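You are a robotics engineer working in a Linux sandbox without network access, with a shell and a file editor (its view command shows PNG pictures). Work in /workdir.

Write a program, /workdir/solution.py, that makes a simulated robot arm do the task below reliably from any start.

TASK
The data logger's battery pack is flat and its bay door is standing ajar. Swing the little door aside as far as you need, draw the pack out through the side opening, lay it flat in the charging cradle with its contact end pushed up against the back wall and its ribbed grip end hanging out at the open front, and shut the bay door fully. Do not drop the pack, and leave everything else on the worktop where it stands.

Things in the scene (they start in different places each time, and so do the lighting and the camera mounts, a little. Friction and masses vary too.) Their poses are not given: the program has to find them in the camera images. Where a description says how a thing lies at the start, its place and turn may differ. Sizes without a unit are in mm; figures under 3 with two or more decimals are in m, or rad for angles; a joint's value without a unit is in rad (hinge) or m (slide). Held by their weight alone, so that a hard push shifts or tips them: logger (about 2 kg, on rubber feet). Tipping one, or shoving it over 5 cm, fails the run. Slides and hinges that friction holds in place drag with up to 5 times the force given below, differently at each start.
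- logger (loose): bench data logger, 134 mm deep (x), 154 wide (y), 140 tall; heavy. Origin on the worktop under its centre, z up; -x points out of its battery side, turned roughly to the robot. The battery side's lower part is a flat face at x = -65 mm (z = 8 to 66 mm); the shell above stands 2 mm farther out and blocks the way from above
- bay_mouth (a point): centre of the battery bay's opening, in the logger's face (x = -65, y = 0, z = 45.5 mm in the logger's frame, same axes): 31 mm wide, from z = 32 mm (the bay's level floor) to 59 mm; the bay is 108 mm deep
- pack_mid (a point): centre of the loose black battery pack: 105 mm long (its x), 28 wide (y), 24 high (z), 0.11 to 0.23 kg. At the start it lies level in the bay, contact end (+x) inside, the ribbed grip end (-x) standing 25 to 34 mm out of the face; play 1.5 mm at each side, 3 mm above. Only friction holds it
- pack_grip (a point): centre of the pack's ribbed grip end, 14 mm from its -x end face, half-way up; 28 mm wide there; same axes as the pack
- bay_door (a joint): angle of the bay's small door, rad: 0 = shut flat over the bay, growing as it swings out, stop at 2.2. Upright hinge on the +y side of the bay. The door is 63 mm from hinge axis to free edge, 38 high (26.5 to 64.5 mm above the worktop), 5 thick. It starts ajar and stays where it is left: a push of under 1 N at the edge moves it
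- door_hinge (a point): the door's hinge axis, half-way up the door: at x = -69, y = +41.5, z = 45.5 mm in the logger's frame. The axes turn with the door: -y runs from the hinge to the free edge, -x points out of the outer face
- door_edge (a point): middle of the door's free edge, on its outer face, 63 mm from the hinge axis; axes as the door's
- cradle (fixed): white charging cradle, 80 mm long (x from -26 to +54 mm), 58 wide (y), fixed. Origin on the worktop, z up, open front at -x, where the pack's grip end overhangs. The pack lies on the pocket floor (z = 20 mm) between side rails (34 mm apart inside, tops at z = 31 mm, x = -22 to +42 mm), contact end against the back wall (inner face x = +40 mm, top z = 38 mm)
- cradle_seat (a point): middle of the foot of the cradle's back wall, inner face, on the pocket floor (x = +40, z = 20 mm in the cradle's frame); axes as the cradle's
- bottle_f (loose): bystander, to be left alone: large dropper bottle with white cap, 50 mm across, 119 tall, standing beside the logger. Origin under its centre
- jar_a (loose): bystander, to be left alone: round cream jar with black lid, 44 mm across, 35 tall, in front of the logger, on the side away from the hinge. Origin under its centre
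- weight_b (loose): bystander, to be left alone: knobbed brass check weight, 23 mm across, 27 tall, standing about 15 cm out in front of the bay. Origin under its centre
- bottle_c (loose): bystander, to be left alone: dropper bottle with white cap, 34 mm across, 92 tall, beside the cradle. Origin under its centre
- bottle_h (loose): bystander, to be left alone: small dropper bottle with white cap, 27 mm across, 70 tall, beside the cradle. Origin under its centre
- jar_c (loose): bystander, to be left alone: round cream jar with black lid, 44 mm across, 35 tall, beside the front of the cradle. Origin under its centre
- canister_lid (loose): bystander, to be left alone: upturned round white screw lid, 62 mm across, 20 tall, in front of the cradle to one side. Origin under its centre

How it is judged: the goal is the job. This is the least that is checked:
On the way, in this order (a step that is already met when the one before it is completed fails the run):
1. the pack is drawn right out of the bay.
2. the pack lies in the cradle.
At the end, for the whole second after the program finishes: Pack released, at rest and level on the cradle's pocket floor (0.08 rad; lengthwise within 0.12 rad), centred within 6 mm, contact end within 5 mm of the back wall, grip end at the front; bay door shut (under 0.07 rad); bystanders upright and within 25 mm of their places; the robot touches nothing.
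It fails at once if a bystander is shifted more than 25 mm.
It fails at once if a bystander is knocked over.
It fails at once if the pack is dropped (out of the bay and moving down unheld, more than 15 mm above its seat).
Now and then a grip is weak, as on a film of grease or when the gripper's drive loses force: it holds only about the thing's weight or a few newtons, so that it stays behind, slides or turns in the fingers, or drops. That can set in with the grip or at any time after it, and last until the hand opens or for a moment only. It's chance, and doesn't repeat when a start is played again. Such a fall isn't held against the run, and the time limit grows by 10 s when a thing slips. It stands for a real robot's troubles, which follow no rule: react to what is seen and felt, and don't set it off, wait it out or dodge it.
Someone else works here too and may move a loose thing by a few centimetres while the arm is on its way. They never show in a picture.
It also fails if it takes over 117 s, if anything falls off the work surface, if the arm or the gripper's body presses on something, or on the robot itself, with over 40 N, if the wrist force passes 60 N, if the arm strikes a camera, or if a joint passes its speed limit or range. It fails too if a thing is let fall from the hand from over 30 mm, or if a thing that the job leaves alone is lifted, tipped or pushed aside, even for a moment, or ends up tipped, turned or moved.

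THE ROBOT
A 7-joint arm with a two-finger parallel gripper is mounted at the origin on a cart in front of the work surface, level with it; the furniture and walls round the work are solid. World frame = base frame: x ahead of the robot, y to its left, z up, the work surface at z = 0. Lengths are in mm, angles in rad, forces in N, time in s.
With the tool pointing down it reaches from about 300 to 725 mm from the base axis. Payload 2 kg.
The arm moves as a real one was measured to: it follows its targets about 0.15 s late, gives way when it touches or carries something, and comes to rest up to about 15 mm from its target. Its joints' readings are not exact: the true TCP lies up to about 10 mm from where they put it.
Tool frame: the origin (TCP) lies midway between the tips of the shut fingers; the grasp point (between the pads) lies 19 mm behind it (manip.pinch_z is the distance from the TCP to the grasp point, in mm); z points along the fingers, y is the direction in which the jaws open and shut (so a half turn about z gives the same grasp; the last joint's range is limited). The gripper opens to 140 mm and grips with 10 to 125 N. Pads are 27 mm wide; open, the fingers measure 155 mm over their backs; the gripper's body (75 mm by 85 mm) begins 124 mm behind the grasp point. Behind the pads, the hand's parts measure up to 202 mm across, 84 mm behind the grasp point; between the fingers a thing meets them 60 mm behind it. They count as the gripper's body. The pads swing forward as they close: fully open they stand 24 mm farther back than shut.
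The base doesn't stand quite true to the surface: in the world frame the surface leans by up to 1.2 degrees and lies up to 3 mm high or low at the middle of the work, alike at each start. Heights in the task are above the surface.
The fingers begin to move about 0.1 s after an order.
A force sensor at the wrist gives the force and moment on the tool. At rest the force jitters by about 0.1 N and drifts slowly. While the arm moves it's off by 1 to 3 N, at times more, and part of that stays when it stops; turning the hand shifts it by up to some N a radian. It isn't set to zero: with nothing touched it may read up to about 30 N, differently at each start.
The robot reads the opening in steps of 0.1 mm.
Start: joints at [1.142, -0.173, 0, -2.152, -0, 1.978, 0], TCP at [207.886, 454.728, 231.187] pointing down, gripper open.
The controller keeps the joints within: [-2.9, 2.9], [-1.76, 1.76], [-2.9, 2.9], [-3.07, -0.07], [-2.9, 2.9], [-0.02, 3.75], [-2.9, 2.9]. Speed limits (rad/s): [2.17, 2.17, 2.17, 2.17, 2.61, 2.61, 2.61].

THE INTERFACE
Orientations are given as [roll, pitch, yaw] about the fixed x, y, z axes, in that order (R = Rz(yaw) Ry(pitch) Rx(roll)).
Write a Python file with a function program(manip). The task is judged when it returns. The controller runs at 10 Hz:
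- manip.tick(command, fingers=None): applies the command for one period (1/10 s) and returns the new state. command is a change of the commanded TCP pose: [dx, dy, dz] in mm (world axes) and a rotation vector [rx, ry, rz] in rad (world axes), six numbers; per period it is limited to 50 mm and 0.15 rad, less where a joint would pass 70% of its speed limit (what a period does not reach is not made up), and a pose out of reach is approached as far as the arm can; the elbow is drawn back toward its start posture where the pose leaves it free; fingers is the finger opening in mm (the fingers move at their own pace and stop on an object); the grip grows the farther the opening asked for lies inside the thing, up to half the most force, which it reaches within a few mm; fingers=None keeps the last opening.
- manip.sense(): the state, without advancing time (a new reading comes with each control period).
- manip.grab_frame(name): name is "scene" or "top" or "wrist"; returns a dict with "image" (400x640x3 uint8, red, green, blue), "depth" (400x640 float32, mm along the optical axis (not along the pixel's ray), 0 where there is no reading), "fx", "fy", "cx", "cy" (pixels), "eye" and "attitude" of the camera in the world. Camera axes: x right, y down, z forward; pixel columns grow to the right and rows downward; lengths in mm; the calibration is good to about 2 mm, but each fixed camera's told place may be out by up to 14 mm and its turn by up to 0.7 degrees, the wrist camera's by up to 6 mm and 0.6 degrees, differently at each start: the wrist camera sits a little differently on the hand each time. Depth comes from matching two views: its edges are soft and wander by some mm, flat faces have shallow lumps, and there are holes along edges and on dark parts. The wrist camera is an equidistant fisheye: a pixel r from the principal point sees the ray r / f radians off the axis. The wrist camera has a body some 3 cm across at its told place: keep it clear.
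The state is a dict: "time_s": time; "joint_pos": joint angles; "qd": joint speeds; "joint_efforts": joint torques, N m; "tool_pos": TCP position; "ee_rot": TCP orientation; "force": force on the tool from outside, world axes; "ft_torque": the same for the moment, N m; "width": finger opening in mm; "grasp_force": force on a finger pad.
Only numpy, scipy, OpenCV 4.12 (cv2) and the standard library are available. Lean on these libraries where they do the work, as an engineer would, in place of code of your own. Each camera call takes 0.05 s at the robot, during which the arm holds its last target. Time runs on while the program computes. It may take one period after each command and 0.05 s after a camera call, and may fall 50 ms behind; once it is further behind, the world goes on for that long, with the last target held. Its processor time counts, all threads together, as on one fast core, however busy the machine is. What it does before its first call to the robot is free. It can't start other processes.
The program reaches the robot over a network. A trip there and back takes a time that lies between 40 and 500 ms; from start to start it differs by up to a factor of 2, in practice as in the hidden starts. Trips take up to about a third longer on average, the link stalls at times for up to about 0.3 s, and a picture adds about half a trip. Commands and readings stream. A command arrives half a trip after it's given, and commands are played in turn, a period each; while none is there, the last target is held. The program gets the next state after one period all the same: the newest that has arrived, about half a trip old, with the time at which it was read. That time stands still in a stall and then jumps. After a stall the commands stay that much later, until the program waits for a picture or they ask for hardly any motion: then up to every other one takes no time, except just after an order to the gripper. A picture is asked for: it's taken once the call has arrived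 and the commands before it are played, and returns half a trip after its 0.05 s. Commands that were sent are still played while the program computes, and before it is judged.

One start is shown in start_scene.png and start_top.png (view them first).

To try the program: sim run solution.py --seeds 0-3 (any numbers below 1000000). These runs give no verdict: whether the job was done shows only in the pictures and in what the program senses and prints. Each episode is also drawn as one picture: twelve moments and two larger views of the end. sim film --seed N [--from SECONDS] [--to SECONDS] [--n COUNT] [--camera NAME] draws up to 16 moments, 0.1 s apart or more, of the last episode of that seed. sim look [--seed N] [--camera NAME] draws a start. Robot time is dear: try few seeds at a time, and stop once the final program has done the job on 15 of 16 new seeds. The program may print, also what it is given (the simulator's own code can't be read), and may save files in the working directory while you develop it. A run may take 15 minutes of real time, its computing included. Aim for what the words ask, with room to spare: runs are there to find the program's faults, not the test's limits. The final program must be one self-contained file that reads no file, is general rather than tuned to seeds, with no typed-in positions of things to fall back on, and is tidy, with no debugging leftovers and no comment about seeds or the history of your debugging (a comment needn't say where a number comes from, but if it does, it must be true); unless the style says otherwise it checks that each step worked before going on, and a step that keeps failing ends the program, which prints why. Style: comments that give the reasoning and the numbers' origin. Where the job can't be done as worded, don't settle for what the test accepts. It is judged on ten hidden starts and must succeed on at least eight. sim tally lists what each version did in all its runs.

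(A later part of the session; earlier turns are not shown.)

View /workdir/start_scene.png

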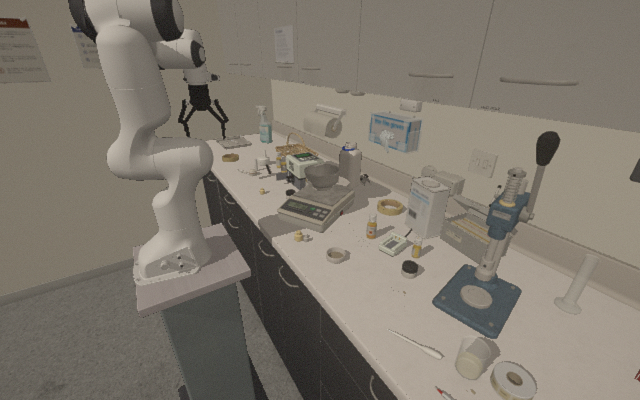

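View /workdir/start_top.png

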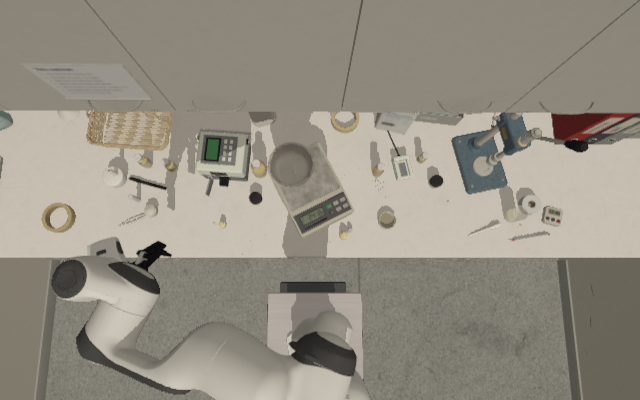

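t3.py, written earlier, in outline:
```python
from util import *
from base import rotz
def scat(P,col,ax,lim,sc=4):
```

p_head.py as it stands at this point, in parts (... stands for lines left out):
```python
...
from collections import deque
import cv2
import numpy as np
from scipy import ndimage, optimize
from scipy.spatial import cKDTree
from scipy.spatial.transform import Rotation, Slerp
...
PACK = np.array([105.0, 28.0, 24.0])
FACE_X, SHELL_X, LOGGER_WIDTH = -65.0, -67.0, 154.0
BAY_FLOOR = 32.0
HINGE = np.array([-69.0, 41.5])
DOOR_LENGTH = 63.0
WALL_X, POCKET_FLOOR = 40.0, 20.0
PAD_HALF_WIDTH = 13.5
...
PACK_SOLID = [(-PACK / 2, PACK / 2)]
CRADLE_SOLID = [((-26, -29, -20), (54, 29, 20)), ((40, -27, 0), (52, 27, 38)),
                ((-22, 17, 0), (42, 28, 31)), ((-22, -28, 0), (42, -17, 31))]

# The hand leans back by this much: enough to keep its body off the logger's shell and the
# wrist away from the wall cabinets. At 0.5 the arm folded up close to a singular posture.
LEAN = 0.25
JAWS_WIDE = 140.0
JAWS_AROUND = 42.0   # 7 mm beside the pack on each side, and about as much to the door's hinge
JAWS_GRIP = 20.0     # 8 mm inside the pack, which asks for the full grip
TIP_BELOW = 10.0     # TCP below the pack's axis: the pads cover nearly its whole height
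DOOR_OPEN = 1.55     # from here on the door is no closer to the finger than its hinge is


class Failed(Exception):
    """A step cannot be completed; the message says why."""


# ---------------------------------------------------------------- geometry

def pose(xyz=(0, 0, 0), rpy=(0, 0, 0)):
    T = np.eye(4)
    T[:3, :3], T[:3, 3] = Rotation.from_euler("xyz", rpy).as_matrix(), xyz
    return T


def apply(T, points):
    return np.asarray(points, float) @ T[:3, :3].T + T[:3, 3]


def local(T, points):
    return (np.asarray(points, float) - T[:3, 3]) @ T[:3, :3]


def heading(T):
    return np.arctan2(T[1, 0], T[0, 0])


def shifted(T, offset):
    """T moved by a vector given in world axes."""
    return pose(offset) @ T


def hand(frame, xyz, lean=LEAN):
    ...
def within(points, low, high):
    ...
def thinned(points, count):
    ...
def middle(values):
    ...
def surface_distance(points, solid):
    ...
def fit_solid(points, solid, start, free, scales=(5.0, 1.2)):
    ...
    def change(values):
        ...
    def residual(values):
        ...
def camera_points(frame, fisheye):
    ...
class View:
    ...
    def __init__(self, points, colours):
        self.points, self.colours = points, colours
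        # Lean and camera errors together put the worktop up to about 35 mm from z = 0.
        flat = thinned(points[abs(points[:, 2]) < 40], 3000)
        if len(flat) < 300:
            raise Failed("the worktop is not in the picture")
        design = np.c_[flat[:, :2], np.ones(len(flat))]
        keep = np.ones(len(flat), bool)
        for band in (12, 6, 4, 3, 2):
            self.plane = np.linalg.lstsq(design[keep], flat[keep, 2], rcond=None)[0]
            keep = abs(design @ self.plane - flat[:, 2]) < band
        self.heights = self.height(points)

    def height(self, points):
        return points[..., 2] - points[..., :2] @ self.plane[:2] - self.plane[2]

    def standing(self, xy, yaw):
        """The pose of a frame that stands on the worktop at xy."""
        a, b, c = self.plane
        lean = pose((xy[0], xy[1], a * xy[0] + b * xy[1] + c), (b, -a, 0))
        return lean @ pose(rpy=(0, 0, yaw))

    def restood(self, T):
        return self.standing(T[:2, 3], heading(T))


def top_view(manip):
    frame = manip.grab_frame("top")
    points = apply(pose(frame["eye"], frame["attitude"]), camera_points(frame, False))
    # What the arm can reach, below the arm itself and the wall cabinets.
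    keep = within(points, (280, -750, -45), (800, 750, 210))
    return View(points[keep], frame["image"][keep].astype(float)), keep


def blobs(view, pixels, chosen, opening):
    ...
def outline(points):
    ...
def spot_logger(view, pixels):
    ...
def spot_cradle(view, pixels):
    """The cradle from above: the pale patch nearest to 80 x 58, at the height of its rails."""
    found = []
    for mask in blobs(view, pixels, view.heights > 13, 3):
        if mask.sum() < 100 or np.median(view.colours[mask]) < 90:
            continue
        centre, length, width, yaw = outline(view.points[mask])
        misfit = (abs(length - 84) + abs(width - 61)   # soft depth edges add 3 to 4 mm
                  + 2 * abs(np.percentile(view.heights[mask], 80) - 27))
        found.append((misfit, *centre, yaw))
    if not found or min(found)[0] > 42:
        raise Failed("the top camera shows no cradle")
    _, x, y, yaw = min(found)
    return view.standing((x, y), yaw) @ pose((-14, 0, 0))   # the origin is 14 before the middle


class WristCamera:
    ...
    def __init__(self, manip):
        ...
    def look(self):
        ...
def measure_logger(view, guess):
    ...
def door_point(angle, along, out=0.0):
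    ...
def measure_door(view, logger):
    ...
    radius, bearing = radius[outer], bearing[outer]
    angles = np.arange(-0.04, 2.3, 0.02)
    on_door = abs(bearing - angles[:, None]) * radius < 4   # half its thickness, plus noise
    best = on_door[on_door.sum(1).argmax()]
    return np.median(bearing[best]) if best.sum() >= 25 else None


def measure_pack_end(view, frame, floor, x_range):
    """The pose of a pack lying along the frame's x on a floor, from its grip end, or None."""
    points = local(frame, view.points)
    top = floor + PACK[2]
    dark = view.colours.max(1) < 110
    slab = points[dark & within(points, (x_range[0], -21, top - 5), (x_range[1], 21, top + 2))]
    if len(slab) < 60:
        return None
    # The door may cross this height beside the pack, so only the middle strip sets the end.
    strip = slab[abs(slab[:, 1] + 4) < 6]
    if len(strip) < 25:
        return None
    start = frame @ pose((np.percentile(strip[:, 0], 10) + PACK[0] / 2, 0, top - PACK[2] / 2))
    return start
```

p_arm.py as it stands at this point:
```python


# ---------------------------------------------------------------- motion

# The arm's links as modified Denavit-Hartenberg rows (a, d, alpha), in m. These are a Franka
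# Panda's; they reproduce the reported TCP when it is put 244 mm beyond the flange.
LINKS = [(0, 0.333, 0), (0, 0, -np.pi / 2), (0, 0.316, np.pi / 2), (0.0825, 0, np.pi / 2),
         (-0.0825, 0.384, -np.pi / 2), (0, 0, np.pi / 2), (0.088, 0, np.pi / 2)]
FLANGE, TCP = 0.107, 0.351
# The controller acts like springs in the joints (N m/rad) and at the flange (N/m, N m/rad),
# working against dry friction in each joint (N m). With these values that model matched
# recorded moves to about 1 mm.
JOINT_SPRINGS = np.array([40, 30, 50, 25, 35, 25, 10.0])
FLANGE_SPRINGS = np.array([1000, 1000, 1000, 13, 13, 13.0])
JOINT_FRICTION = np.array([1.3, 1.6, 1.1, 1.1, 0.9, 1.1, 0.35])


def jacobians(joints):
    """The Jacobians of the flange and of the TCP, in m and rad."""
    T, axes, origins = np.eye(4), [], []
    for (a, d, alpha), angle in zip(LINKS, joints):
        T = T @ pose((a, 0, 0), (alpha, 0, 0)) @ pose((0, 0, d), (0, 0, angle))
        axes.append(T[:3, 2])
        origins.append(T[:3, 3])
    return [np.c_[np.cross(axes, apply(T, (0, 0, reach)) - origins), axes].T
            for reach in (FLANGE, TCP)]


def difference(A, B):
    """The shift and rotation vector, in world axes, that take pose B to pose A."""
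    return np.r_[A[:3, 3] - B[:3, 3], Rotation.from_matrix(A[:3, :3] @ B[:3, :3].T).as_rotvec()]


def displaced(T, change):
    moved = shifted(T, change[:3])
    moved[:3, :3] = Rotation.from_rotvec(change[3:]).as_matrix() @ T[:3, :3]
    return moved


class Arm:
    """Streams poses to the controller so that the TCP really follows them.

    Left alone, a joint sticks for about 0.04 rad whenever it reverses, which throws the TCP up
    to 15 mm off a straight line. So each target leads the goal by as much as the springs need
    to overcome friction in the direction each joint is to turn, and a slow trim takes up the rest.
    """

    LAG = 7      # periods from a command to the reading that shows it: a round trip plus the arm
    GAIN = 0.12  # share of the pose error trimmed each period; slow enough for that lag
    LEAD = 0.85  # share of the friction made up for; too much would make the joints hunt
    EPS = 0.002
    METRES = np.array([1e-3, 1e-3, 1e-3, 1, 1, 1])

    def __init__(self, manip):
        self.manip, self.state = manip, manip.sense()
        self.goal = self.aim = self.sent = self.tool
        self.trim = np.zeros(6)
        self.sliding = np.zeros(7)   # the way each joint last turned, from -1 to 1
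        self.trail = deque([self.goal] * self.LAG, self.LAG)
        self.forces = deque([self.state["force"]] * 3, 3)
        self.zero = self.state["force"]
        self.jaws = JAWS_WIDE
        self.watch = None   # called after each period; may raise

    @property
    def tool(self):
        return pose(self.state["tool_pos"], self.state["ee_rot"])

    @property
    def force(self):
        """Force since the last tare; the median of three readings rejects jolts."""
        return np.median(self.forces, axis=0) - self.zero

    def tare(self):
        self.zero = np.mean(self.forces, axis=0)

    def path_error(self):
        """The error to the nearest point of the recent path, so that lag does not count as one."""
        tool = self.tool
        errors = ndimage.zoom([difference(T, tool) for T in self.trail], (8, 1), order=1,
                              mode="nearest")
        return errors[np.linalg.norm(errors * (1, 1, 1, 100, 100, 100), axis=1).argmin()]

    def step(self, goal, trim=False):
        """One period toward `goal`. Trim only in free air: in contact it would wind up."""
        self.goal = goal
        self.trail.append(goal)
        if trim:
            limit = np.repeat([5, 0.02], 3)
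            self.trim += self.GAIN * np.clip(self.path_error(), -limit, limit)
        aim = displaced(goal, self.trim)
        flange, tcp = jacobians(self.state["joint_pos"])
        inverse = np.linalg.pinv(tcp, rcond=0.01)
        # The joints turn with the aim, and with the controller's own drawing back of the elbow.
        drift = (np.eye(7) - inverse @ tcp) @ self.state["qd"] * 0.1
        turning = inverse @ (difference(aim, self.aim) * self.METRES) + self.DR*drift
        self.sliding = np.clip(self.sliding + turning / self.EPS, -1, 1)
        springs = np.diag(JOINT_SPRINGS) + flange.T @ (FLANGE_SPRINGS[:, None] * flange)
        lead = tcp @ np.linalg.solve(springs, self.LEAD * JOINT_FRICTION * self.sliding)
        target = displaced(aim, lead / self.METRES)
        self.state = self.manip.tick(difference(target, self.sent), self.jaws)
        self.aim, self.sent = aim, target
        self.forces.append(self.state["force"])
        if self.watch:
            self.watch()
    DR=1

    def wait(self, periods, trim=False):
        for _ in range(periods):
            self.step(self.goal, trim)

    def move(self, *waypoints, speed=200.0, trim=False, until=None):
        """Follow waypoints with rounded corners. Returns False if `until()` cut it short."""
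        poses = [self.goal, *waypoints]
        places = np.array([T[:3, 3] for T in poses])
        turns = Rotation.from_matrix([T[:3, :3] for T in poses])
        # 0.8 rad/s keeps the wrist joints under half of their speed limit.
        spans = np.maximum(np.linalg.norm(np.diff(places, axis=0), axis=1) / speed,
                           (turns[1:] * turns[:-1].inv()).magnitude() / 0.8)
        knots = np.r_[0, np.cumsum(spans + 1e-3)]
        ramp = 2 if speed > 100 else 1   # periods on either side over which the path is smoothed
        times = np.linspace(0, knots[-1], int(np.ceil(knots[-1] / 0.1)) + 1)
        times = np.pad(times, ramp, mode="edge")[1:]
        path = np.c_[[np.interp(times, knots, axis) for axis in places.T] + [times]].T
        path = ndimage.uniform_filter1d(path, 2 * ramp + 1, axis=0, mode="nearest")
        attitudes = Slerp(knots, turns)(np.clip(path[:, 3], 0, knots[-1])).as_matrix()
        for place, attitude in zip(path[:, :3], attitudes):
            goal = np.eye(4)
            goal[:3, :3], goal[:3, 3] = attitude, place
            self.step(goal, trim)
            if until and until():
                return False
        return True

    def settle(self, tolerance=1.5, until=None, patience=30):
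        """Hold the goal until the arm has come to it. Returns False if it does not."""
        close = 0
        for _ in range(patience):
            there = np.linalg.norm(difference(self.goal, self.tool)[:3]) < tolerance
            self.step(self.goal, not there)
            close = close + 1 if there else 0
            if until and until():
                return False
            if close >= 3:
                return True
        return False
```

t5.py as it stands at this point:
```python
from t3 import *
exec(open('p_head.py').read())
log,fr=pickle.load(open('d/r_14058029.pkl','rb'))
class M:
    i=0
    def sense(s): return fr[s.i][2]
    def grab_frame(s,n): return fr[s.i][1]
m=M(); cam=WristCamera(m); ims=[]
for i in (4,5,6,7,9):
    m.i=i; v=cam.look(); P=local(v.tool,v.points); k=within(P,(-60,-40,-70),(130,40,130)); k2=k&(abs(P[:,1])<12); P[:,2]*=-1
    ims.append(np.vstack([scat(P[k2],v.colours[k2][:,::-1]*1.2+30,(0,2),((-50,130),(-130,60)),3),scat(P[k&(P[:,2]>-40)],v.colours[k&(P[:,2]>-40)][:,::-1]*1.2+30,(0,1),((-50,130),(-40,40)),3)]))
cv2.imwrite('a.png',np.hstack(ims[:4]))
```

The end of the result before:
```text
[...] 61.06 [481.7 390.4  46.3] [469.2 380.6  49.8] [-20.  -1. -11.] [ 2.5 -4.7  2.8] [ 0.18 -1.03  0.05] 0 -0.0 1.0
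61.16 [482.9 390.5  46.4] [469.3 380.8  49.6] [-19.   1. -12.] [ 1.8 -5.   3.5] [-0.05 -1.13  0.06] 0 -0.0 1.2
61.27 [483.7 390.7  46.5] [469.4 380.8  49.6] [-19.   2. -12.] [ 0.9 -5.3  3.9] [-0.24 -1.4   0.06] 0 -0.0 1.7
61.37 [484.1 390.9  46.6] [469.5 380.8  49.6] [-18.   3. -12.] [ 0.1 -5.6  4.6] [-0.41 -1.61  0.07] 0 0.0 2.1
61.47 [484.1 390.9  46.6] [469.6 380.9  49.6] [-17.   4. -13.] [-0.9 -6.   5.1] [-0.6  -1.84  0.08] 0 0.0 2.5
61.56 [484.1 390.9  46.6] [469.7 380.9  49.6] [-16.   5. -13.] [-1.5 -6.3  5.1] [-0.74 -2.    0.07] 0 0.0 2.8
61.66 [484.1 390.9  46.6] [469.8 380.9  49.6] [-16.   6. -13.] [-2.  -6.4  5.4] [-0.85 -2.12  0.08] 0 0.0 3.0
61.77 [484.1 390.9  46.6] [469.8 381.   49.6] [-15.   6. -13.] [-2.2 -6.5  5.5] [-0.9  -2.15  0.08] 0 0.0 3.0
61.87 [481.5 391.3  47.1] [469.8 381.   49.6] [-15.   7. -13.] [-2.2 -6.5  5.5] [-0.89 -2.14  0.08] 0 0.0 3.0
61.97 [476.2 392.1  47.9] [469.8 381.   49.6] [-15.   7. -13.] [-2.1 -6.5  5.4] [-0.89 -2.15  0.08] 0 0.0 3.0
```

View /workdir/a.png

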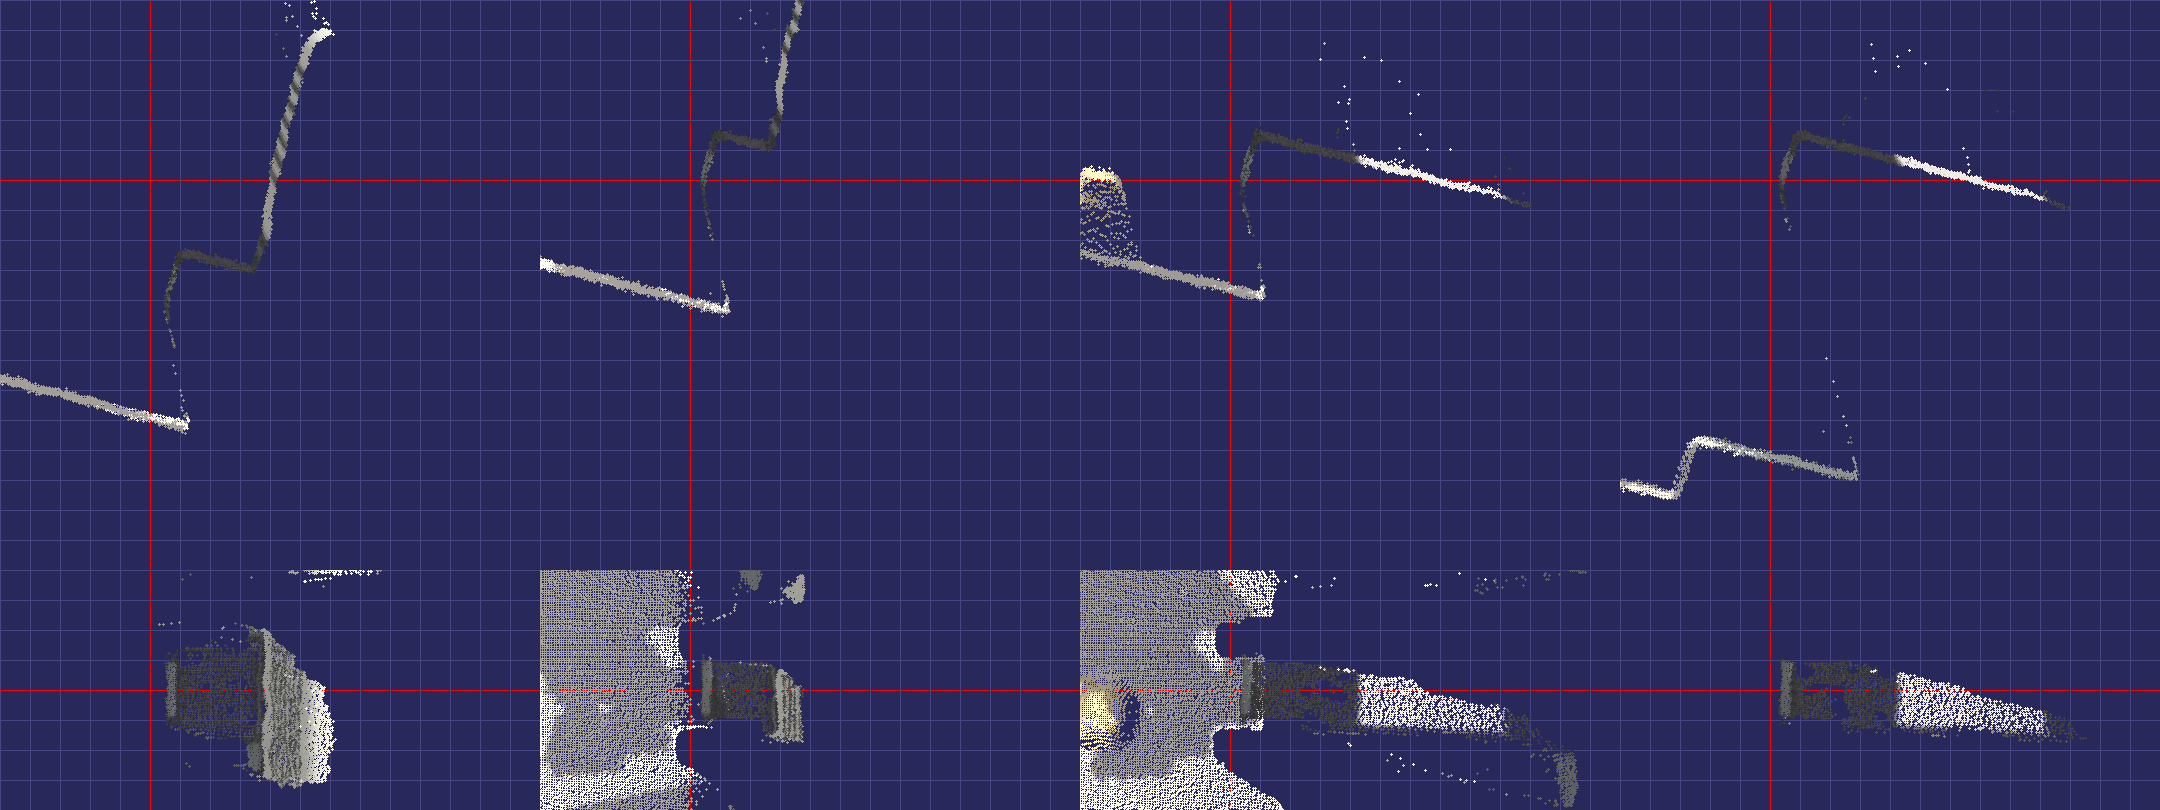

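```bash
cd /workdir; python3 - <<'E'
s=open('p_head.py').read()
s=s[:s.index('def measure_pack_end')]
s=s.replace("JAWS_GRIP = 20.0     # 8 mm inside the pack, which asks for the full grip\n",
"JAWS_GRIP = 15.0     # far enough inside the pack to ask for the full grip\nJAWS_LIGHT = 26.5    # about 12 N (8 N per mm inside): holds the pack but lets it be turned\nJAWS_EMPTY = 19.0    # the fingers flex and read 24 on the pack; below this they hold nothing\n")
s=s.replace("DOOR_OPEN = 1.55     # from here on the door is no closer to the finger than its hinge is\n",
"""PIVOT = (0, 0, -10)  # middle of the pads' contact, tool frame: a slipping pack turns about it
DOOR_OPEN = 1.52     # from here on the door is about as far from the finger as its hinge is
DOOR_SHUT = 0.045    # the task allows 0.07
DOOR_PUSH_Z = 48.0   # fingertips 16 mm down the door, yet well above the jar and the weight
TRAVEL_Z = 175.0     # 35 above the logger, the tallest thing on the way
""")
s=s.replace('''class Failed(Exception):
    """A step cannot be completed; the message says why."""
''','''class Failed(Exception):
    """The job cannot be completed; the message says why."""


class Retry(Exception):
    """A step did not work and may be tried again."""


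class Slipped(Retry):
    """The pack has left the fingers."""
''')
s=s.replace('''        self.heights = self.height(points)
''','''        self.heights = self.height(points)
        # Brightness as a share of the worktop's, so that it does not depend on the lighting.
        brightness = colours.max(1)
        self.shade = brightness / np.percentile(thinned(brightness[abs(self.heights) < 3], 3000), 75)
''')
s=s.replace("np.median(view.colours[mask]) < 90","np.median(view.shade[mask]) < 0.5")
s=s.replace('''    def restood(self, T):
        return self.standing(T[:2, 3], heading(T))
''','''    def restood(self, T):
        return self.standing(T[:2, 3], heading(T))

    def count(self, frame, low, high):
        """How many points lie in a box given in `frame`."""
        return within(local(frame, self.points), low, high).sum()
''')
s+='''def measure_cradle(view, guess, free):
    """The cradle's pose, fitted to the pale points near the guess, or None."""
    frame = view.restood(guess)
    for reach, scales in ((25, (8.0, 3.0)), (5, (1.2,))):
        low, high = (-26 - reach, -29 - reach, 6), (54 + reach, 29 + reach, 41)
        near = within(local(frame, view.points), low, high) & (view.shade > 0.5)
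        if near.sum() < 300:
            return None
        frame, share = fit_solid(view.points[near], CRADLE_SOLID, frame, free, scales)
    return frame if share > 0.6 else None


def fit_pack(view, guess, logger, free=range(6)):
    """Refine a pack pose on its top and its near end face, or None if they are not there."""
    clear = ~within(local(logger, view.points), (SHELL_X - 3, -85, 0), (75, 85, 200))
    for margin in (7, 3):
        points = local(guess, view.points)
        top = within(points, (-52 - margin, -14 - margin, 4), (49, 14 + margin, 12 + margin))
        end = within(points, (-54 - margin, -11, -7), (-47, 11, 12))
        near = (top | end) & clear
        if near.sum() < 80:
            return None
        guess, share = fit_solid(view.points[near], PACK_SOLID, guess, free, (margin / 3,))
    return guess if share > 0.75 else None


def pack_in_bay(view, logger):
    """The pose of the pack if it reaches into the bay, however far it is drawn; else None."""
    top = BAY_FLOOR + PACK[2]
    points = local(logger, view.points)
    if within(points, (-85, -10, top - 7), (-72, 10, top + 3)).sum() < 25:
        return None
    body = points[within(points, (FACE_X - PACK[0], -10, BAY_FLOOR), (-70, 10, top + 3))]
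    end = np.percentile(body[:, 0], 5)
    guess = logger @ pose((end + PACK[0] / 2, 0, top - PACK[2] / 2))
    # Once its centre is out of the bay the pack droops, so its pitch is fitted as well.
    return fit_pack(view, guess, logger, (0, 1, 2, 4) if guess_is_out(end) else (0, 1, 2))


def pack_lying_about(view, logger):
    """The pose of a pack that lies in the open, on the worktop or on something; else None."""
    cell = 2.5
    near = (view.heights > -8) & (np.linalg.norm(view.points[:, :2] - view.tool[:2, 3], axis=1) < 330)
    points, heights, shade = view.points[near], view.heights[near], view.shade[near]
    cells = tuple(((points[:, :2] - points[:, :2].min(0)) / cell).astype(int).T)
    relief = np.full(np.max(cells, axis=1) + 1, -99, np.float32)
    np.maximum.at(relief, cells, heights)
    nearest = ndimage.distance_transform_edt(relief == -99, return_distances=False, return_indices=True)
    relief = relief[tuple(nearest)]
    # A grey opening 42 mm wide wipes out the pack but leaves whatever it lies on.
    disc = cv2.getStructuringElement(cv2.MORPH_ELLIPSE, (17, 17))
    rise = heights - cv2.morphologyEx(relief, cv2.MORPH_OPEN, disc)[cells]
    found = []
    # The higher cut frees the pack from the cradle's rails, should it lie between them.
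    for lowest, above_worktop in ((15, 0), (8, 39)):
        raised = (rise > lowest) & (rise < 60) & (heights > above_worktop)
        image = np.zeros(relief.shape, np.uint8)
        image[cells[0][raised], cells[1][raised]] = 1
        image = cv2.morphologyEx(image, cv2.MORPH_CLOSE, np.ones((3, 3), np.uint8))
        image = cv2.morphologyEx(image, cv2.MORPH_OPEN, np.ones((6, 6), np.uint8))
        count, labels = cv2.connectedComponents(image)
        for label in range(1, count):
            patch = raised & (labels[cells] == label)
            if patch.sum() > 250 and np.mean(shade[patch] < 0.45) > 0.25:
                centre, length, width, yaw = outline(points[patch])
                found.append((abs(length - PACK[0]) / 2 + abs(width - PACK[1]), yaw, centre, patch))
    if not found:
        return None
    misfit, yaw, centre, patch = min(found, key=lambda entry: entry[0])
    if misfit > 16:
        return None
    frame = view.standing(centre, yaw)
    top = local(frame, points[patch])
    top = top[within(top, (-40, -9, 0), (40, 9, 200))]
    slope, level = np.polyfit(top[:, 0], top[:, 2], 1)
    guess = frame @ pose((0, 0, level - PACK[2] / 2), (0, -np.arctan(slope), 0))
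    pack = fit_pack(view, guess, logger)
    return None if pack is None else oriented(view, pack)


def oriented(view, pack):
    """The pack's pose with +x at the contact end, told by the white label on its top.

    In the wrist pictures the label begins 35 mm from the grip end and is 50 mm long.
    """
    points = local(pack, view.points)
    top = within(points, (-52, -8, 8), (52, 8, 16))
    label = top & (view.shade > 0.5)
    if label.sum() < 0.2 * top.sum():
        raise Failed("the pack lies on its side or upside down, and this program cannot right it")
    return pack if middle(points[label, 0]) > 0 else pack @ pose(rpy=(0, 0, np.pi))


def measure_hold(view, hold):
    """The held pack's pose in the tool frame, or None.

    Between flat pads it can only slide along x and z and turn about y, so those are searched.
    """
    points = local(view.tool, view.points)
    points = points[(abs(points[:, 1]) < 10) & (view.heights > 5)
                    & (np.linalg.norm(points - PIVOT, axis=1) < 105)]
    if len(points) < 100:
        return None
    few = thinned(points, 150)
    slides = np.array([(x, 0, z) for x in range(-15, 16, 3) for z in range(-12, 13, 3)])
    trials = []
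    for turn in np.arange(-0.4, 2.0, 0.08):   # positive is nose down
        turned = pose(PIVOT, (0, -turn, 0)) @ pose(np.negative(PIVOT)) @ hold
        tried = (local(turned, few) - slides[:, None]).reshape(-1, 3)
        costs = np.minimum(abs(surface_distance(tried, PACK_SOLID)), 4).reshape(len(slides), -1)
        costs = costs.mean(1) + 0.005 * np.linalg.norm(slides, axis=1)   # ties go to no slide
        trials.append((costs.min(), turned @ pose(slides[costs.argmin()])))
    best = min(trials, key=lambda trial: trial[0])[1]
    hold, share = fit_solid(points, PACK_SOLID, best, (0, 2, 4), (1.2,))
    return hold if share * len(points) > 100 else None
'''
s=s.replace("(0, 1, 2, 4) if guess_is_out(end) else (0, 1, 2))","(0, 1, 2, 4) if end < FACE_X - 50 else (0, 1, 2))")
s=s.replace('''def shifted(T''','''def droop(T):
    """How far a frame's x axis points below the horizontal."""
    return np.arctan2(-T[2, 0], np.hypot(T[0, 0], T[1, 0]))


def shifted(T''')
open('p_head.py','w').write(s)

s=open('p_arm.py').read()
s=s.replace("GAIN = 0.12","GAIN = 0.08").replace("    EPS = 0.002\n","    FLIP = 0.001  # turn of a joint's goal over which its lead builds up\n").replace("self.EPS","self.FLIP").replace("self.DR*drift","drift").replace("    DR=1\n","")
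s+='''
    def stop(self):
        """Give up the rest of a move: stay where the arm is, which also relieves a contact."""
        self.goal = shifted(self.goal, difference(self.tool, self.goal)[:3])
        self.wait(1)

    def guarded(self, *waypoints, speed, limit, what, trim=True, tolerance=None):
        """Move, and settle if given a tolerance; on meeting more than `limit` N, go back."""
        def blocked():
            return np.linalg.norm(self.force) > limit

        start = self.goal
        self.tare()
        if self.move(*waypoints, speed=speed, trim=trim, until=blocked) and tolerance:
            self.settle(tolerance, blocked)
        if blocked():
            self.stop()
            self.move(start, speed=80)
            raise Retry(f"the hand met something while {what}")

    def push(self, direction, reach, speed, force):
        """Creep along a direction until it resists with `force`. Returns whether it did."""
        def resisted():
            return self.force @ direction < -force

        self.move(shifted(self.goal, direction * reach), speed=speed, until=resisted)
        for _ in range(self.LAG):
            if resisted():
                break
            self.wait(1)
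        touched = resisted()
        self.stop()
        return touched

    def set_jaws(self, opening):
        """Order an opening and wait until the fingers reach it or stop on something."""
        self.jaws = opening
        widths = deque(maxlen=3)
        for period in range(25):
            self.wait(1)
            widths.append(self.state["width"])
            if abs(widths[-1] - opening) < 1 or (period > self.LAG and np.ptp(widths) < 0.3):
                return
'''
s=s.replace("until=None, patience=30","until=None, patience=25")
open('p_arm.py','w').write(s)
E
cat > p_job.py <<'E'


# ---------------------------------------------------------------- the job

class Job:
    def __init__(self, manip):
        self.camera = WristCamera(manip)
        self.arm = Arm(manip)
        self.survey, pixels = top_view(manip)
        self.logger = spot_logger(self.survey, pixels)
        self.cradle = spot_cradle(self.survey, pixels)
        self.surveyed_cradle = self.cradle
        self.door = None
        self.pack = self.logger @ pose((FACE_X, 0, BAY_FLOOR))   # where it was last known to be
        self.hold = None   # the pack's pose in the tool frame while it is held

    def say(self, text):
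        print(f"{self.arm.state['time_s']:5.1f} s  {text}")

    def attempt(self, step, name, tries):
        for _ in range(tries):
            try:
                return step()
            except Retry as trouble:
                reason = trouble
                self.say(f"{name}: {trouble}")
        raise Failed(f"{name} failed {tries} times, the last because {reason}")

    def look(self):
        self.arm.wait(3)   # the arm is still catching up when the last command has been played
        return self.camera.look()

    def travel(self, target):
        """Go to a pose: directly if it is close, otherwise above everything on the worktop."""
        here = self.arm.goal
        (x0, y0, z0), (x1, y1, z1) = here[:3, 3], target[:3, 3]
        turn = abs(heading(target) - heading(here))
        if np.hypot(x1 - x0, y1 - y0) < 90 and turn < 0.5:
            route = [shifted(here, (0, 0, z1 - z0))] if z1 > z0 + 20 and z0 < 75 else []
        else:
            route = [shifted(here, (0, 0, max(0, TRAVEL_Z - z0)))]
            # Cross on the robot's side of the clutter, but not so near that the elbow folds up
            # (joint 4 is 0.15 from its limit at x = 330). Facing ahead on the way also makes the
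            # last joint turn the way round that its range allows.
            lane = max(min(x0, x1), 390)
            if abs(y1 - y0) > 250 or turn > 2:
                route.append(hand(pose(), (lane, (y0 + y1) / 2, TRAVEL_Z)))
            if abs(y1 - y0) > 250 and x1 > lane + 60:
                route.append(shifted(target, (lane + 30 - x1, 0, TRAVEL_Z - z1)))
            route.append(shifted(target, (0, 0, max(0, TRAVEL_Z - z1))))
        self.arm.guarded(*route, target, speed=230 if route else 110, limit=18, trim=False,
                         what="travelling")

    def face_logger(self, height=95):
        """Measure logger and door between the open fingers, following the logger if it moved."""
        self.arm.jaws = JAWS_WIDE
        for _ in range(4):
            self.travel(hand(self.logger, (-128, 0, height)))
            self.arm.wait(2)
            view = self.look()
            logger = measure_logger(view, self.logger)
            if logger is None:   # partly hidden by a finger: from higher up more is in sight
                height = min(height + 40, TRAVEL_Z)
                continue
            moved = np.linalg.norm(logger[:2, 3] - self.logger[:2, 3])
            self.logger, self.door = logger, measure_door(view, logger)
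            self.say(f"DBG logger {logger[:3,3].round(1)} {heading(logger):.3f} door {self.door}")
            if moved < 30 and self.door is not None:
                return view
        raise Failed("the wrist camera cannot make out the logger and its door")

    def lower_fingertips(self, xy, what):
        """Bring the shut fingers down to the door's height at xy in the logger's frame."""
        self.arm.jaws = 0.0
        self.travel(hand(self.logger, (*xy, DOOR_PUSH_Z + 32)))
        self.arm.settle(3)
        self.arm.set_jaws(0.0)
        self.arm.guarded(hand(self.logger, (*xy, DOOR_PUSH_Z)), speed=45, limit=5, what=what)

    def open_door(self):
        """Push the door aside with the back of a finger, if it is in the way. Returns a view."""
        view = self.face_logger(120 if self.door is None else 95)
        if self.door >= DOOR_OPEN:
            return view
        # Come down beside the free edge and beyond the pack, which stands out 34 at the most.
        edge = door_point(self.door, DOOR_LENGTH)
        x = np.clip(edge[0], -124, FACE_X - 34 - PAD_HALF_WIDTH - 5)
        self.lower_fingertips((x, edge[1] - 19), "reaching in beside the door")
        # The shut fingers are 14 thick, so ending at y = 34 leaves the door just past square.
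        # It drags with up to 5 N at its edge, and the finger acts at two thirds of that radius.
        self.arm.guarded(hand(self.logger, (-124, 34, DOOR_PUSH_Z)), speed=40, limit=11,
                         tolerance=3, what="opening the door")
        self.arm.move(hand(self.logger, (-126, 24, DOOR_PUSH_Z + 8)),
                      hand(self.logger, (-128, 15, DOOR_PUSH_Z + 35)), speed=90)
        view = self.face_logger()
        if self.door < DOOR_OPEN:
            raise Retry(f"the door stands at only {self.door:.2f} rad")
        self.say(f"door opened to {self.door:.2f} rad")
        return view

    def find_pack(self):
        """Look for the pack where it was last known to be: in the bay, or lying about."""
        if within(local(self.logger, self.pack[:3, 3]), (-180, -70, -20), (0, 70, 300)):
            view = self.attempt(self.open_door, "opening the door", 3)
            pack = pack_in_bay(view, self.logger)
            if pack is None:
                pack = pack_lying_about(view, self.logger)
            if pack is not None:
                return pack, view
        self.arm.jaws = JAWS_WIDE
        x, y = self.pack[:2, 3]
        for aside in (0, -110, 110):
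            # No farther out than x = 520, where the wrist nears the wall cabinets' handles.
            self.travel(hand(pose(), (np.clip(x - 50, 370, 520), y + aside, TRAVEL_Z - 15)))
            view = self.look()
            pack = pack_lying_about(view, self.logger)
            if pack is not None:
                return pack, view
        raise Failed("the pack is nowhere to be seen")

    def nose_in_bay(self, pack):
        """How far the contact end reaches past the logger's face; -inf if it is elsewhere."""
        nose = local(self.logger, apply(pack, (PACK[0] / 2, 0, 0)))
        return nose[0] - FACE_X if within(nose, (-100, -77, 0), (60, 77, 140)) else -np.inf

    def choose_grasp(self, view, pack):
        """A tool pose in the pack's frame, as near to the grip end as there is room."""
        # With the pack pointing back at the robot, a leaning hand would reach for the cabinets.
        lean = LEAN if abs(heading(pack)) < 1.3 else 0.0
        in_bay = self.nose_in_bay(pack) > 0
        # The pads' front corner stays 4 mm off the logger's face; at 18 from the grip end it
        # will be 8 mm off the cradle's front.
        room = PACK[0] - max(self.nose_in_bay(pack), 0) - PAD_HALF_WIDTH - 4
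        for along in (min(18, room), 35, 52, 70, 87):
            x = along - PACK[0] / 2
            # Over the worktop or whatever else the pack lies on, the tips stay 4 mm up.
            z = -TIP_BELOW if in_bay and view.height(apply(pack, (x, 0, 0))) > 22 else -4.5
            sides = [view.count(pack, (x - 17, y - 7, z - 2), (x + 15, y + 7, 80)) for y in (-27, 27)]
            if in_bay or max(sides) < 25:
                return hand(pose(), (x, 0, z), lean)
        raise Failed("there is no room for the fingers beside the pack")

    def grasp(self):
        arm = self.arm
        self.pack, view = self.find_pack()
        grasp = self.choose_grasp(view, self.pack)
        in_bay = self.nose_in_bay(self.pack) > 0
        # Wait with the tips just above the pack, backed off along the fingers, and look again:
        # this is the most exact view, and it shows whether someone has moved anything meanwhile.
        arm.jaws = JAWS_AROUND
        self.travel(shifted(self.pack @ grasp, self.pack[:3, :3] @ (-16, 0, 38)))
        arm.settle(2.5)
        view = self.look()
        pack = (pack_in_bay(view, self.logger) if in_bay else
                fit_pack(view, self.pack, self.logger, (0, 1, 2, 5)))
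        if pack is None or np.linalg.norm(pack[:3, 3] - self.pack[:3, 3]) > 6:
            arm.move(shifted(arm.goal, (0, 0, 25)), speed=100)
            raise Retry("the pack is no longer where it was seen")
        self.say(f"DBG pack {local(self.pack,pack[:3,3]).round(1)} inlogger {local(self.logger,pack[:3,3]).round(1)}")
        self.pack = pack
        arm.guarded(pack @ pose((-12, 0, 28)) @ grasp, pack @ pose((-5, 0, 4)) @ grasp, pack @ grasp,
                    speed=35, limit=5, tolerance=1.5, what="reaching round the pack")
        hold = np.linalg.inv(arm.tool) @ pack
        self.say(f"DBG at grasp {difference(arm.goal,arm.tool).round(3)}")
        arm.set_jaws(JAWS_GRIP)
        # The pads centre the pack and square it up. A sound grip reads 62 N.
        self.hold = shifted(np.linalg.inv(grasp), (hold - np.linalg.inv(grasp))[:3, 3] * (1, 0, 1))
        arm.stop()
        if arm.state["width"] < JAWS_EMPTY or arm.state["grasp_force"] < 35:
            self.let_go()
            raise Retry("the fingers have no firm grip on the pack")
        arm.watch = self.watch_grip

    def watch_grip(self):
        if self.arm.state["width"] < JAWS_EMPTY:
            self.pack = self.arm.tool @ self.hold
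            raise Slipped("the pack slipped out of the fingers")

    def let_go(self):
        """Open the fingers and draw them up and back, clear of the pack."""
        arm = self.arm
        arm.watch, self.hold = None, None
        arm.set_jaws(JAWS_AROUND)
        back = -pose(rpy=(0, 0, heading(arm.goal)))[:3, 0]
        arm.move(shifted(arm.goal, back * 4 + (0, 0, 15)), shifted(arm.goal, back * 14 + (0, 0, 55)),
                 speed=70)

    def check_hold(self):
        """See how the pack sits in the fingers. Returns the view and the turn since last time."""
        view = self.look()
        hold = measure_hold(view, self.hold)
        if hold is None:
            self.arm.wait(self.arm.LAG)   # if it has just fallen out, the fingers will now shut
            raise Failed("the fingers hold something, but the camera does not show the pack there")
        change = np.linalg.inv(self.hold) @ hold
        self.say(f"DBG hold {hold[:3,3].round(1)} turn {droop(change):.3f} slide {local(hold,PIVOT).round(1)} w {self.arm.state['width']:.1f} f {self.arm.state['grasp_force']:.0f}")
        self.hold, self.pack = hold, view.tool @ hold
        return view, abs(droop(change))

    def fit_to_seat(self):
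        """Whether the hold lets the pack be laid in the cradle: by its grip end, hand leaning."""
        tips = np.linalg.inv(self.hold)
        lean = -droop(tips)
        return within(tips[:3, 3], (-54, -5, -20), (-30, 5, 4)) and abs(lean - LEAN) < 0.13

    def draw_out(self):
        """Pull the pack straight back until its contact end is 12 mm clear of the logger."""
        arm = self.arm
        inside = self.nose_in_bay(self.pack)
        if inside < -8:
            return
        # Stop once with 40 mm still inside: the bay would then still hold a pack that slides.
        for left in ([40, -12] if inside > 55 else [-12]):
            pull = self.nose_in_bay(self.pack) - left
            # A slight lift takes the pack off the bay's floor; there is 3 mm of play above it.
            arm.guarded(shifted(arm.goal, self.logger[:3, :3] @ (-pull, 0, 0.8)), speed=45,
                        limit=9, trim=False, what="drawing the pack")
            arm.wait(2)
            before = local(self.hold, PIVOT)
            self.check_hold()
            if left > 0 and np.linalg.norm(local(self.hold, PIVOT) - before) > 4:
                self.let_go()
                raise Retry("the pack slides in the fingers")
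        if self.nose_in_bay(self.pack) > -5:
            self.draw_out()

    def lay_down(self):
        """Put a badly held pack flat on the worktop, so that it can be gripped afresh."""
        arm = self.arm
        foot = (PACK[0] / 2, 0, -PACK[2] / 2)   # the contact end's lower edge, which lands first
        view, _ = self.check_hold()
        if view.height(apply(self.pack, foot)) < 6:   # it already rests on the worktop
            site = view.standing(apply(self.pack, foot)[:2], heading(view.tool))
        else:
            # Take the emptiest strip in front of the cradle.
            offsets = [pose((x, y, 0)) for x in (-50, -70) for y in (0, -15, 15, -30, 30)]
            offset = min(offsets, key=lambda T: self.survey.count(
                self.surveyed_cradle @ T, (-125, -42, 9), (5, 42, 200)) // 8)
            site = self.cradle @ offset
            self.travel(hand(site, (-45, 0, 135)))
            view, _ = self.check_hold()
            site = view.restood(site)
        # The pack turns about its foot while the pads carry their spot on it along an arc.
        held = local(self.hold, PIVOT) - foot
        start = LEAN + np.arctan2(self.hold[2, 0], self.hold[0, 0]) - 2 * LEAN

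        def carrying(angle, lift):
            place = apply(pose(rpy=(0, angle, 0)), held) + (0, 0, lift)
            place[2] = max(place[2], 17)   # keeps the fingertips 4 mm above the worktop
            return hand(site, place) @ pose(np.negative(PIVOT))

        if view.height(apply(self.pack, foot)) >= 6:
            arm.guarded(carrying(start, 20), speed=70, limit=8, what="lowering the pack")
            arm.guarded(carrying(start, 0), speed=25, limit=12, tolerance=3, what="lowering the pack")
        arm.set_jaws(JAWS_LIGHT)
        arm.guarded(*[carrying(angle, -2) for angle in np.linspace(start, 0, 8)], speed=45,
                    limit=22, trim=False, what="laying the pack flat")
        arm.wait(arm.LAG)
        self.pack = site @ pose(np.negative(foot))
        self.let_go()
        raise Retry("the pack sat badly in the fingers and was put down for a new grip")

    def seat(self):
        arm = self.arm

        def placing(x, z):
            """Tool pose that puts the pack x before the back wall and z above the floor."""
            place = (WALL_X - PACK[0] / 2 - x, 0, POCKET_FLOOR + PACK[2] / 2 + z)
            return self.cradle @ pose(place) @ np.linalg.inv(self.hold)

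        # The cradle shows past the fingertips. The high view gives its direction; the low one
        # gives its place, since an error in the hand's attitude counts for less from close by.
        for height, free in ((120, (0, 1, 5)), (68, (0, 1))):
            if not self.fit_to_seat():
                self.lay_down()
            self.travel(hand(self.cradle, (-22, 0, height)))
            arm.wait(2)
            view, _ = self.check_hold()
            cradle = measure_cradle(view, self.cradle, free)
            if cradle is not None:
                self.say(f"DBG cradle {local(self.cradle,cradle[:3,3]).round(1)} {heading(cradle):.3f}")
                self.cradle = cradle
            elif self.fit_to_seat():
                raise Retry("the wrist camera cannot make out the cradle")
        if not self.fit_to_seat():
            self.lay_down()
        # The rails stand 11 high and leave 3 mm on each side, so settle just above them.
        arm.guarded(placing(7, 26), placing(7, 16), speed=60, limit=8, tolerance=1.2,
                    what="bringing the pack over the rails")
        self.say(f"DBG above {local(self.cradle,(arm.tool@self.hold)[:3,3]).round(1)}")
        arm.guarded(placing(7, 0), speed=18, limit=7, what="lowering the pack between the rails")
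        arm.wait(4)
        self.say(f"DBG down {local(self.cradle,(arm.tool@self.hold)[:3,3]).round(1)} {arm.force.round(1)}")
        above = arm.goal @ pose((0, 0, -25))
        arm.tare()
        r=arm.push(self.cradle[:3, 0], 16, speed=10, force=3)
        self.say(f"DBG pushed {r} {local(self.cradle,(arm.tool@self.hold)[:3,3]).round(1)} {arm.force.round(1)}")
        # Only let go of a pack that lies on the floor with its centre well inside the pocket.
        self.check_hold()
        x, _, z = local(self.cradle, self.pack[:3, 3])
        if x < -22 or z > POCKET_FLOOR + PACK[2] / 2 + 5:
            arm.move(above, speed=50)
            raise Retry("the pack did not go down into the pocket")
        self.let_go()

    def check_seated(self):
        """Measure pack and cradle in one picture, to about half of the task's tolerances."""
        self.arm.jaws = 90.0
        self.travel(hand(self.cradle, (-70, 0, 100)))
        view = self.look()
        pack = fit_pack(view, self.pack, self.logger)
        if pack is None:
            raise Retry("the pack does not lie where it was let go")
        self.pack = pack
        aside = abs(local(pack, view.points)[:, 1]) > PACK[1] / 2 + 1
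        view.shade[~aside & (view.heights > 39)] = 0   # its white label is no part of the cradle
        cradle = measure_cradle(view, self.cradle, (0, 1))
        seen = np.linalg.inv(self.cradle if cradle is None else cradle) @ pack
        x, y, z = seen[:3, 3]
        gap, tilt = WALL_X - PACK[0] / 2 - x, np.arccos(seen[2, 2])
        found = (f"{gap:.1f} mm from the back wall, {y:.1f} off centre, {z - 32:.1f} above the floor, "
                 f"tilted {tilt:.3f} and turned {heading(seen):.3f} rad")
        if gap > 3 or abs(y) > 4.5 or abs(z - 32) > 3 or tilt > 0.06 or abs(heading(seen)) > 0.09:
            raise Retry(f"the pack lies {found}")
        self.say(f"pack seated: {found}")

    def move_pack(self):
        try:
            if self.hold is None:
                self.grasp()
            self.draw_out()
            self.seat()
        except Slipped:
            self.arm.watch = None
            self.arm.stop()
            self.let_go()
            raise
        self.check_seated()

    def shut_door(self):
        arm = self.arm
        view = self.face_logger(120)
        if self.door < DOOR_SHUT:
            return

        def behind(angle, along, gap):
            """Where the shut fingers, 27 by 14 at the tips, stand `gap` off the door's outside."""
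            reach = PAD_HALF_WIDTH * abs(np.cos(angle)) + 7 * abs(np.sin(angle))
            return door_point(angle, along, 2.5 + reach + gap)

        # Push as far out on the door as there is room for: that needs the least force.
        for along in (50, 42, 34):
            x, y = behind(self.door, along, 9)
            if view.count(self.logger, (x - 16, y - 4, DOOR_PUSH_Z - 8), (x + 10, y + 16, 130)) < 15:
                break
        self.lower_fingertips((x, y), "reaching in behind the door")
        if self.door > 0.2:
            angles = np.linspace(self.door, 0.14, 10)
            arm.guarded(*[hand(self.logger, (*behind(angle, radius, 0), DOOR_PUSH_Z))
                          for angle, radius in zip(angles, np.linspace(along, 52, 10))],
                        speed=50, limit=11, trim=False, what="swinging the door")
            arm.wait(3)
        # Creep on until the force rises above the door's drag. About 9 N would slide the logger.
        forward = self.logger[:3, 0]
        drag = max(0, -arm.force @ forward)
        r=arm.push(forward, 22, speed=9, force=drag + 2.5)
        self.say(f"DBG shut {r} drag {drag:.1f} {arm.force.round(1)} {local(self.logger,arm.tool[:3,3]).round(1)}")
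        arm.move(shifted(arm.goal, -15 * forward), shifted(arm.goal, -35 * forward + (0, 0, 35)), speed=90)
        self.face_logger()
        if self.door >= DOOR_SHUT:
            raise Retry(f"the door still stands at {self.door:.2f} rad")
        self.say(f"door shut: {self.door:.3f} rad")


def program(manip):
    try:
        job = Job(manip)
        job.attempt(job.move_pack, "moving the pack", 6)
        job.attempt(job.shut_door, "shutting the door", 3)
        job.say("done")
    except Failed as reason:
        print(f"stopped: {reason}")
E
cat > t6.py <<'E'
from t3 import *
exec(open('p_head.py').read())
import time
class M:
    i=0
    def sense(s): return fr[s.i][2]
    def grab_frame(s,n): return fr[s.i][1]
log,fr=pickle.load(open('d/r_14058029.pkl','rb'))
m=M(); cam=WristCamera(m); m.i=1; top,px=top_view(m); L=spot_logger(top,px); C=spot_cradle(top,px)
def V(i): m.i=i; return cam.look()
np.set_printoptions(precision=3,suppress=True)
v=V(3); L=measure_logger(v,L); p=pack_in_bay(v,L); print(local(L,p[:3,3])); p=pack_in_bay(V(4),L); print(local(L,p[:3,3]))
hold=np.linalg.inv(hand(pose(),(-44,0,-10)))
for i in (5,6,7,8):
    v=V(i); t=time.time(); h=measure_hold(v,hold); print(np.linalg.inv(h)[:3,3],droop(np.linalg.inv(h)),np.arctan2(h[2,0],h[0,0]),time.time()-t)
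v=V(7); t=time.time(); C=measure_cradle(v,C,(0,1,5)); print(C[:3,3],heading(C),time.time()-t)
v=V(9); t=time.time(); p=pack_lying_about(v,L); print(local(C,p[:3,3]),heading(p),time.time()-t); c=measure_cradle(v,C,(0,1)); print(local(c,p[:3,3]))
v=V(11); L=measure_logger(v,L); print(measure_door(v,L)); P=local(L,v.points); k=within(P,(-100,-80,5),(-50,80,90)); k2=k&within(P,(-100,-18,0),(0,20,100)); k3=k&within(P,(-100,-80,35),(0,80,62))
cv2.imwrite('a.png',np.hstack([scat(P[k2],v.colours[k2]*1.2+30,(0,2),((-100,-50),(-30,90)),8),scat(P[k3],v.colours[k3]*1.2+30,(0,1),((-100,-50),(-50,70)),8)]))
E
python3 t6.py
```

View /workdir/a.png

```text
[-38.7     0.313  44.319]
[-38.825   0.66   43.866]
[-57.602   0.     -3.943] -0.14818488130367688 0.14818488130367694 0.03935575485229492
[-56.865  -0.     -4.809] -0.2446747510253392 0.24467475102533925 0.04140186309814453
[-56.771  -0.     -5.003] -0.25321241703580094 0.253212417035801 0.03860139846801758
[-56.531  -0.     -5.165] -0.2535146332686624 0.2535146332686624 0.040615081787109375
[ 562.799 -269.993    8.051] 0.1199112770789048 0.03033757209777832
[-13.473  -3.819  33.856] 0.1979844144748057 0.05952620506286621
[-13.042  -3.095  31.884]
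0.03988283948808208
```

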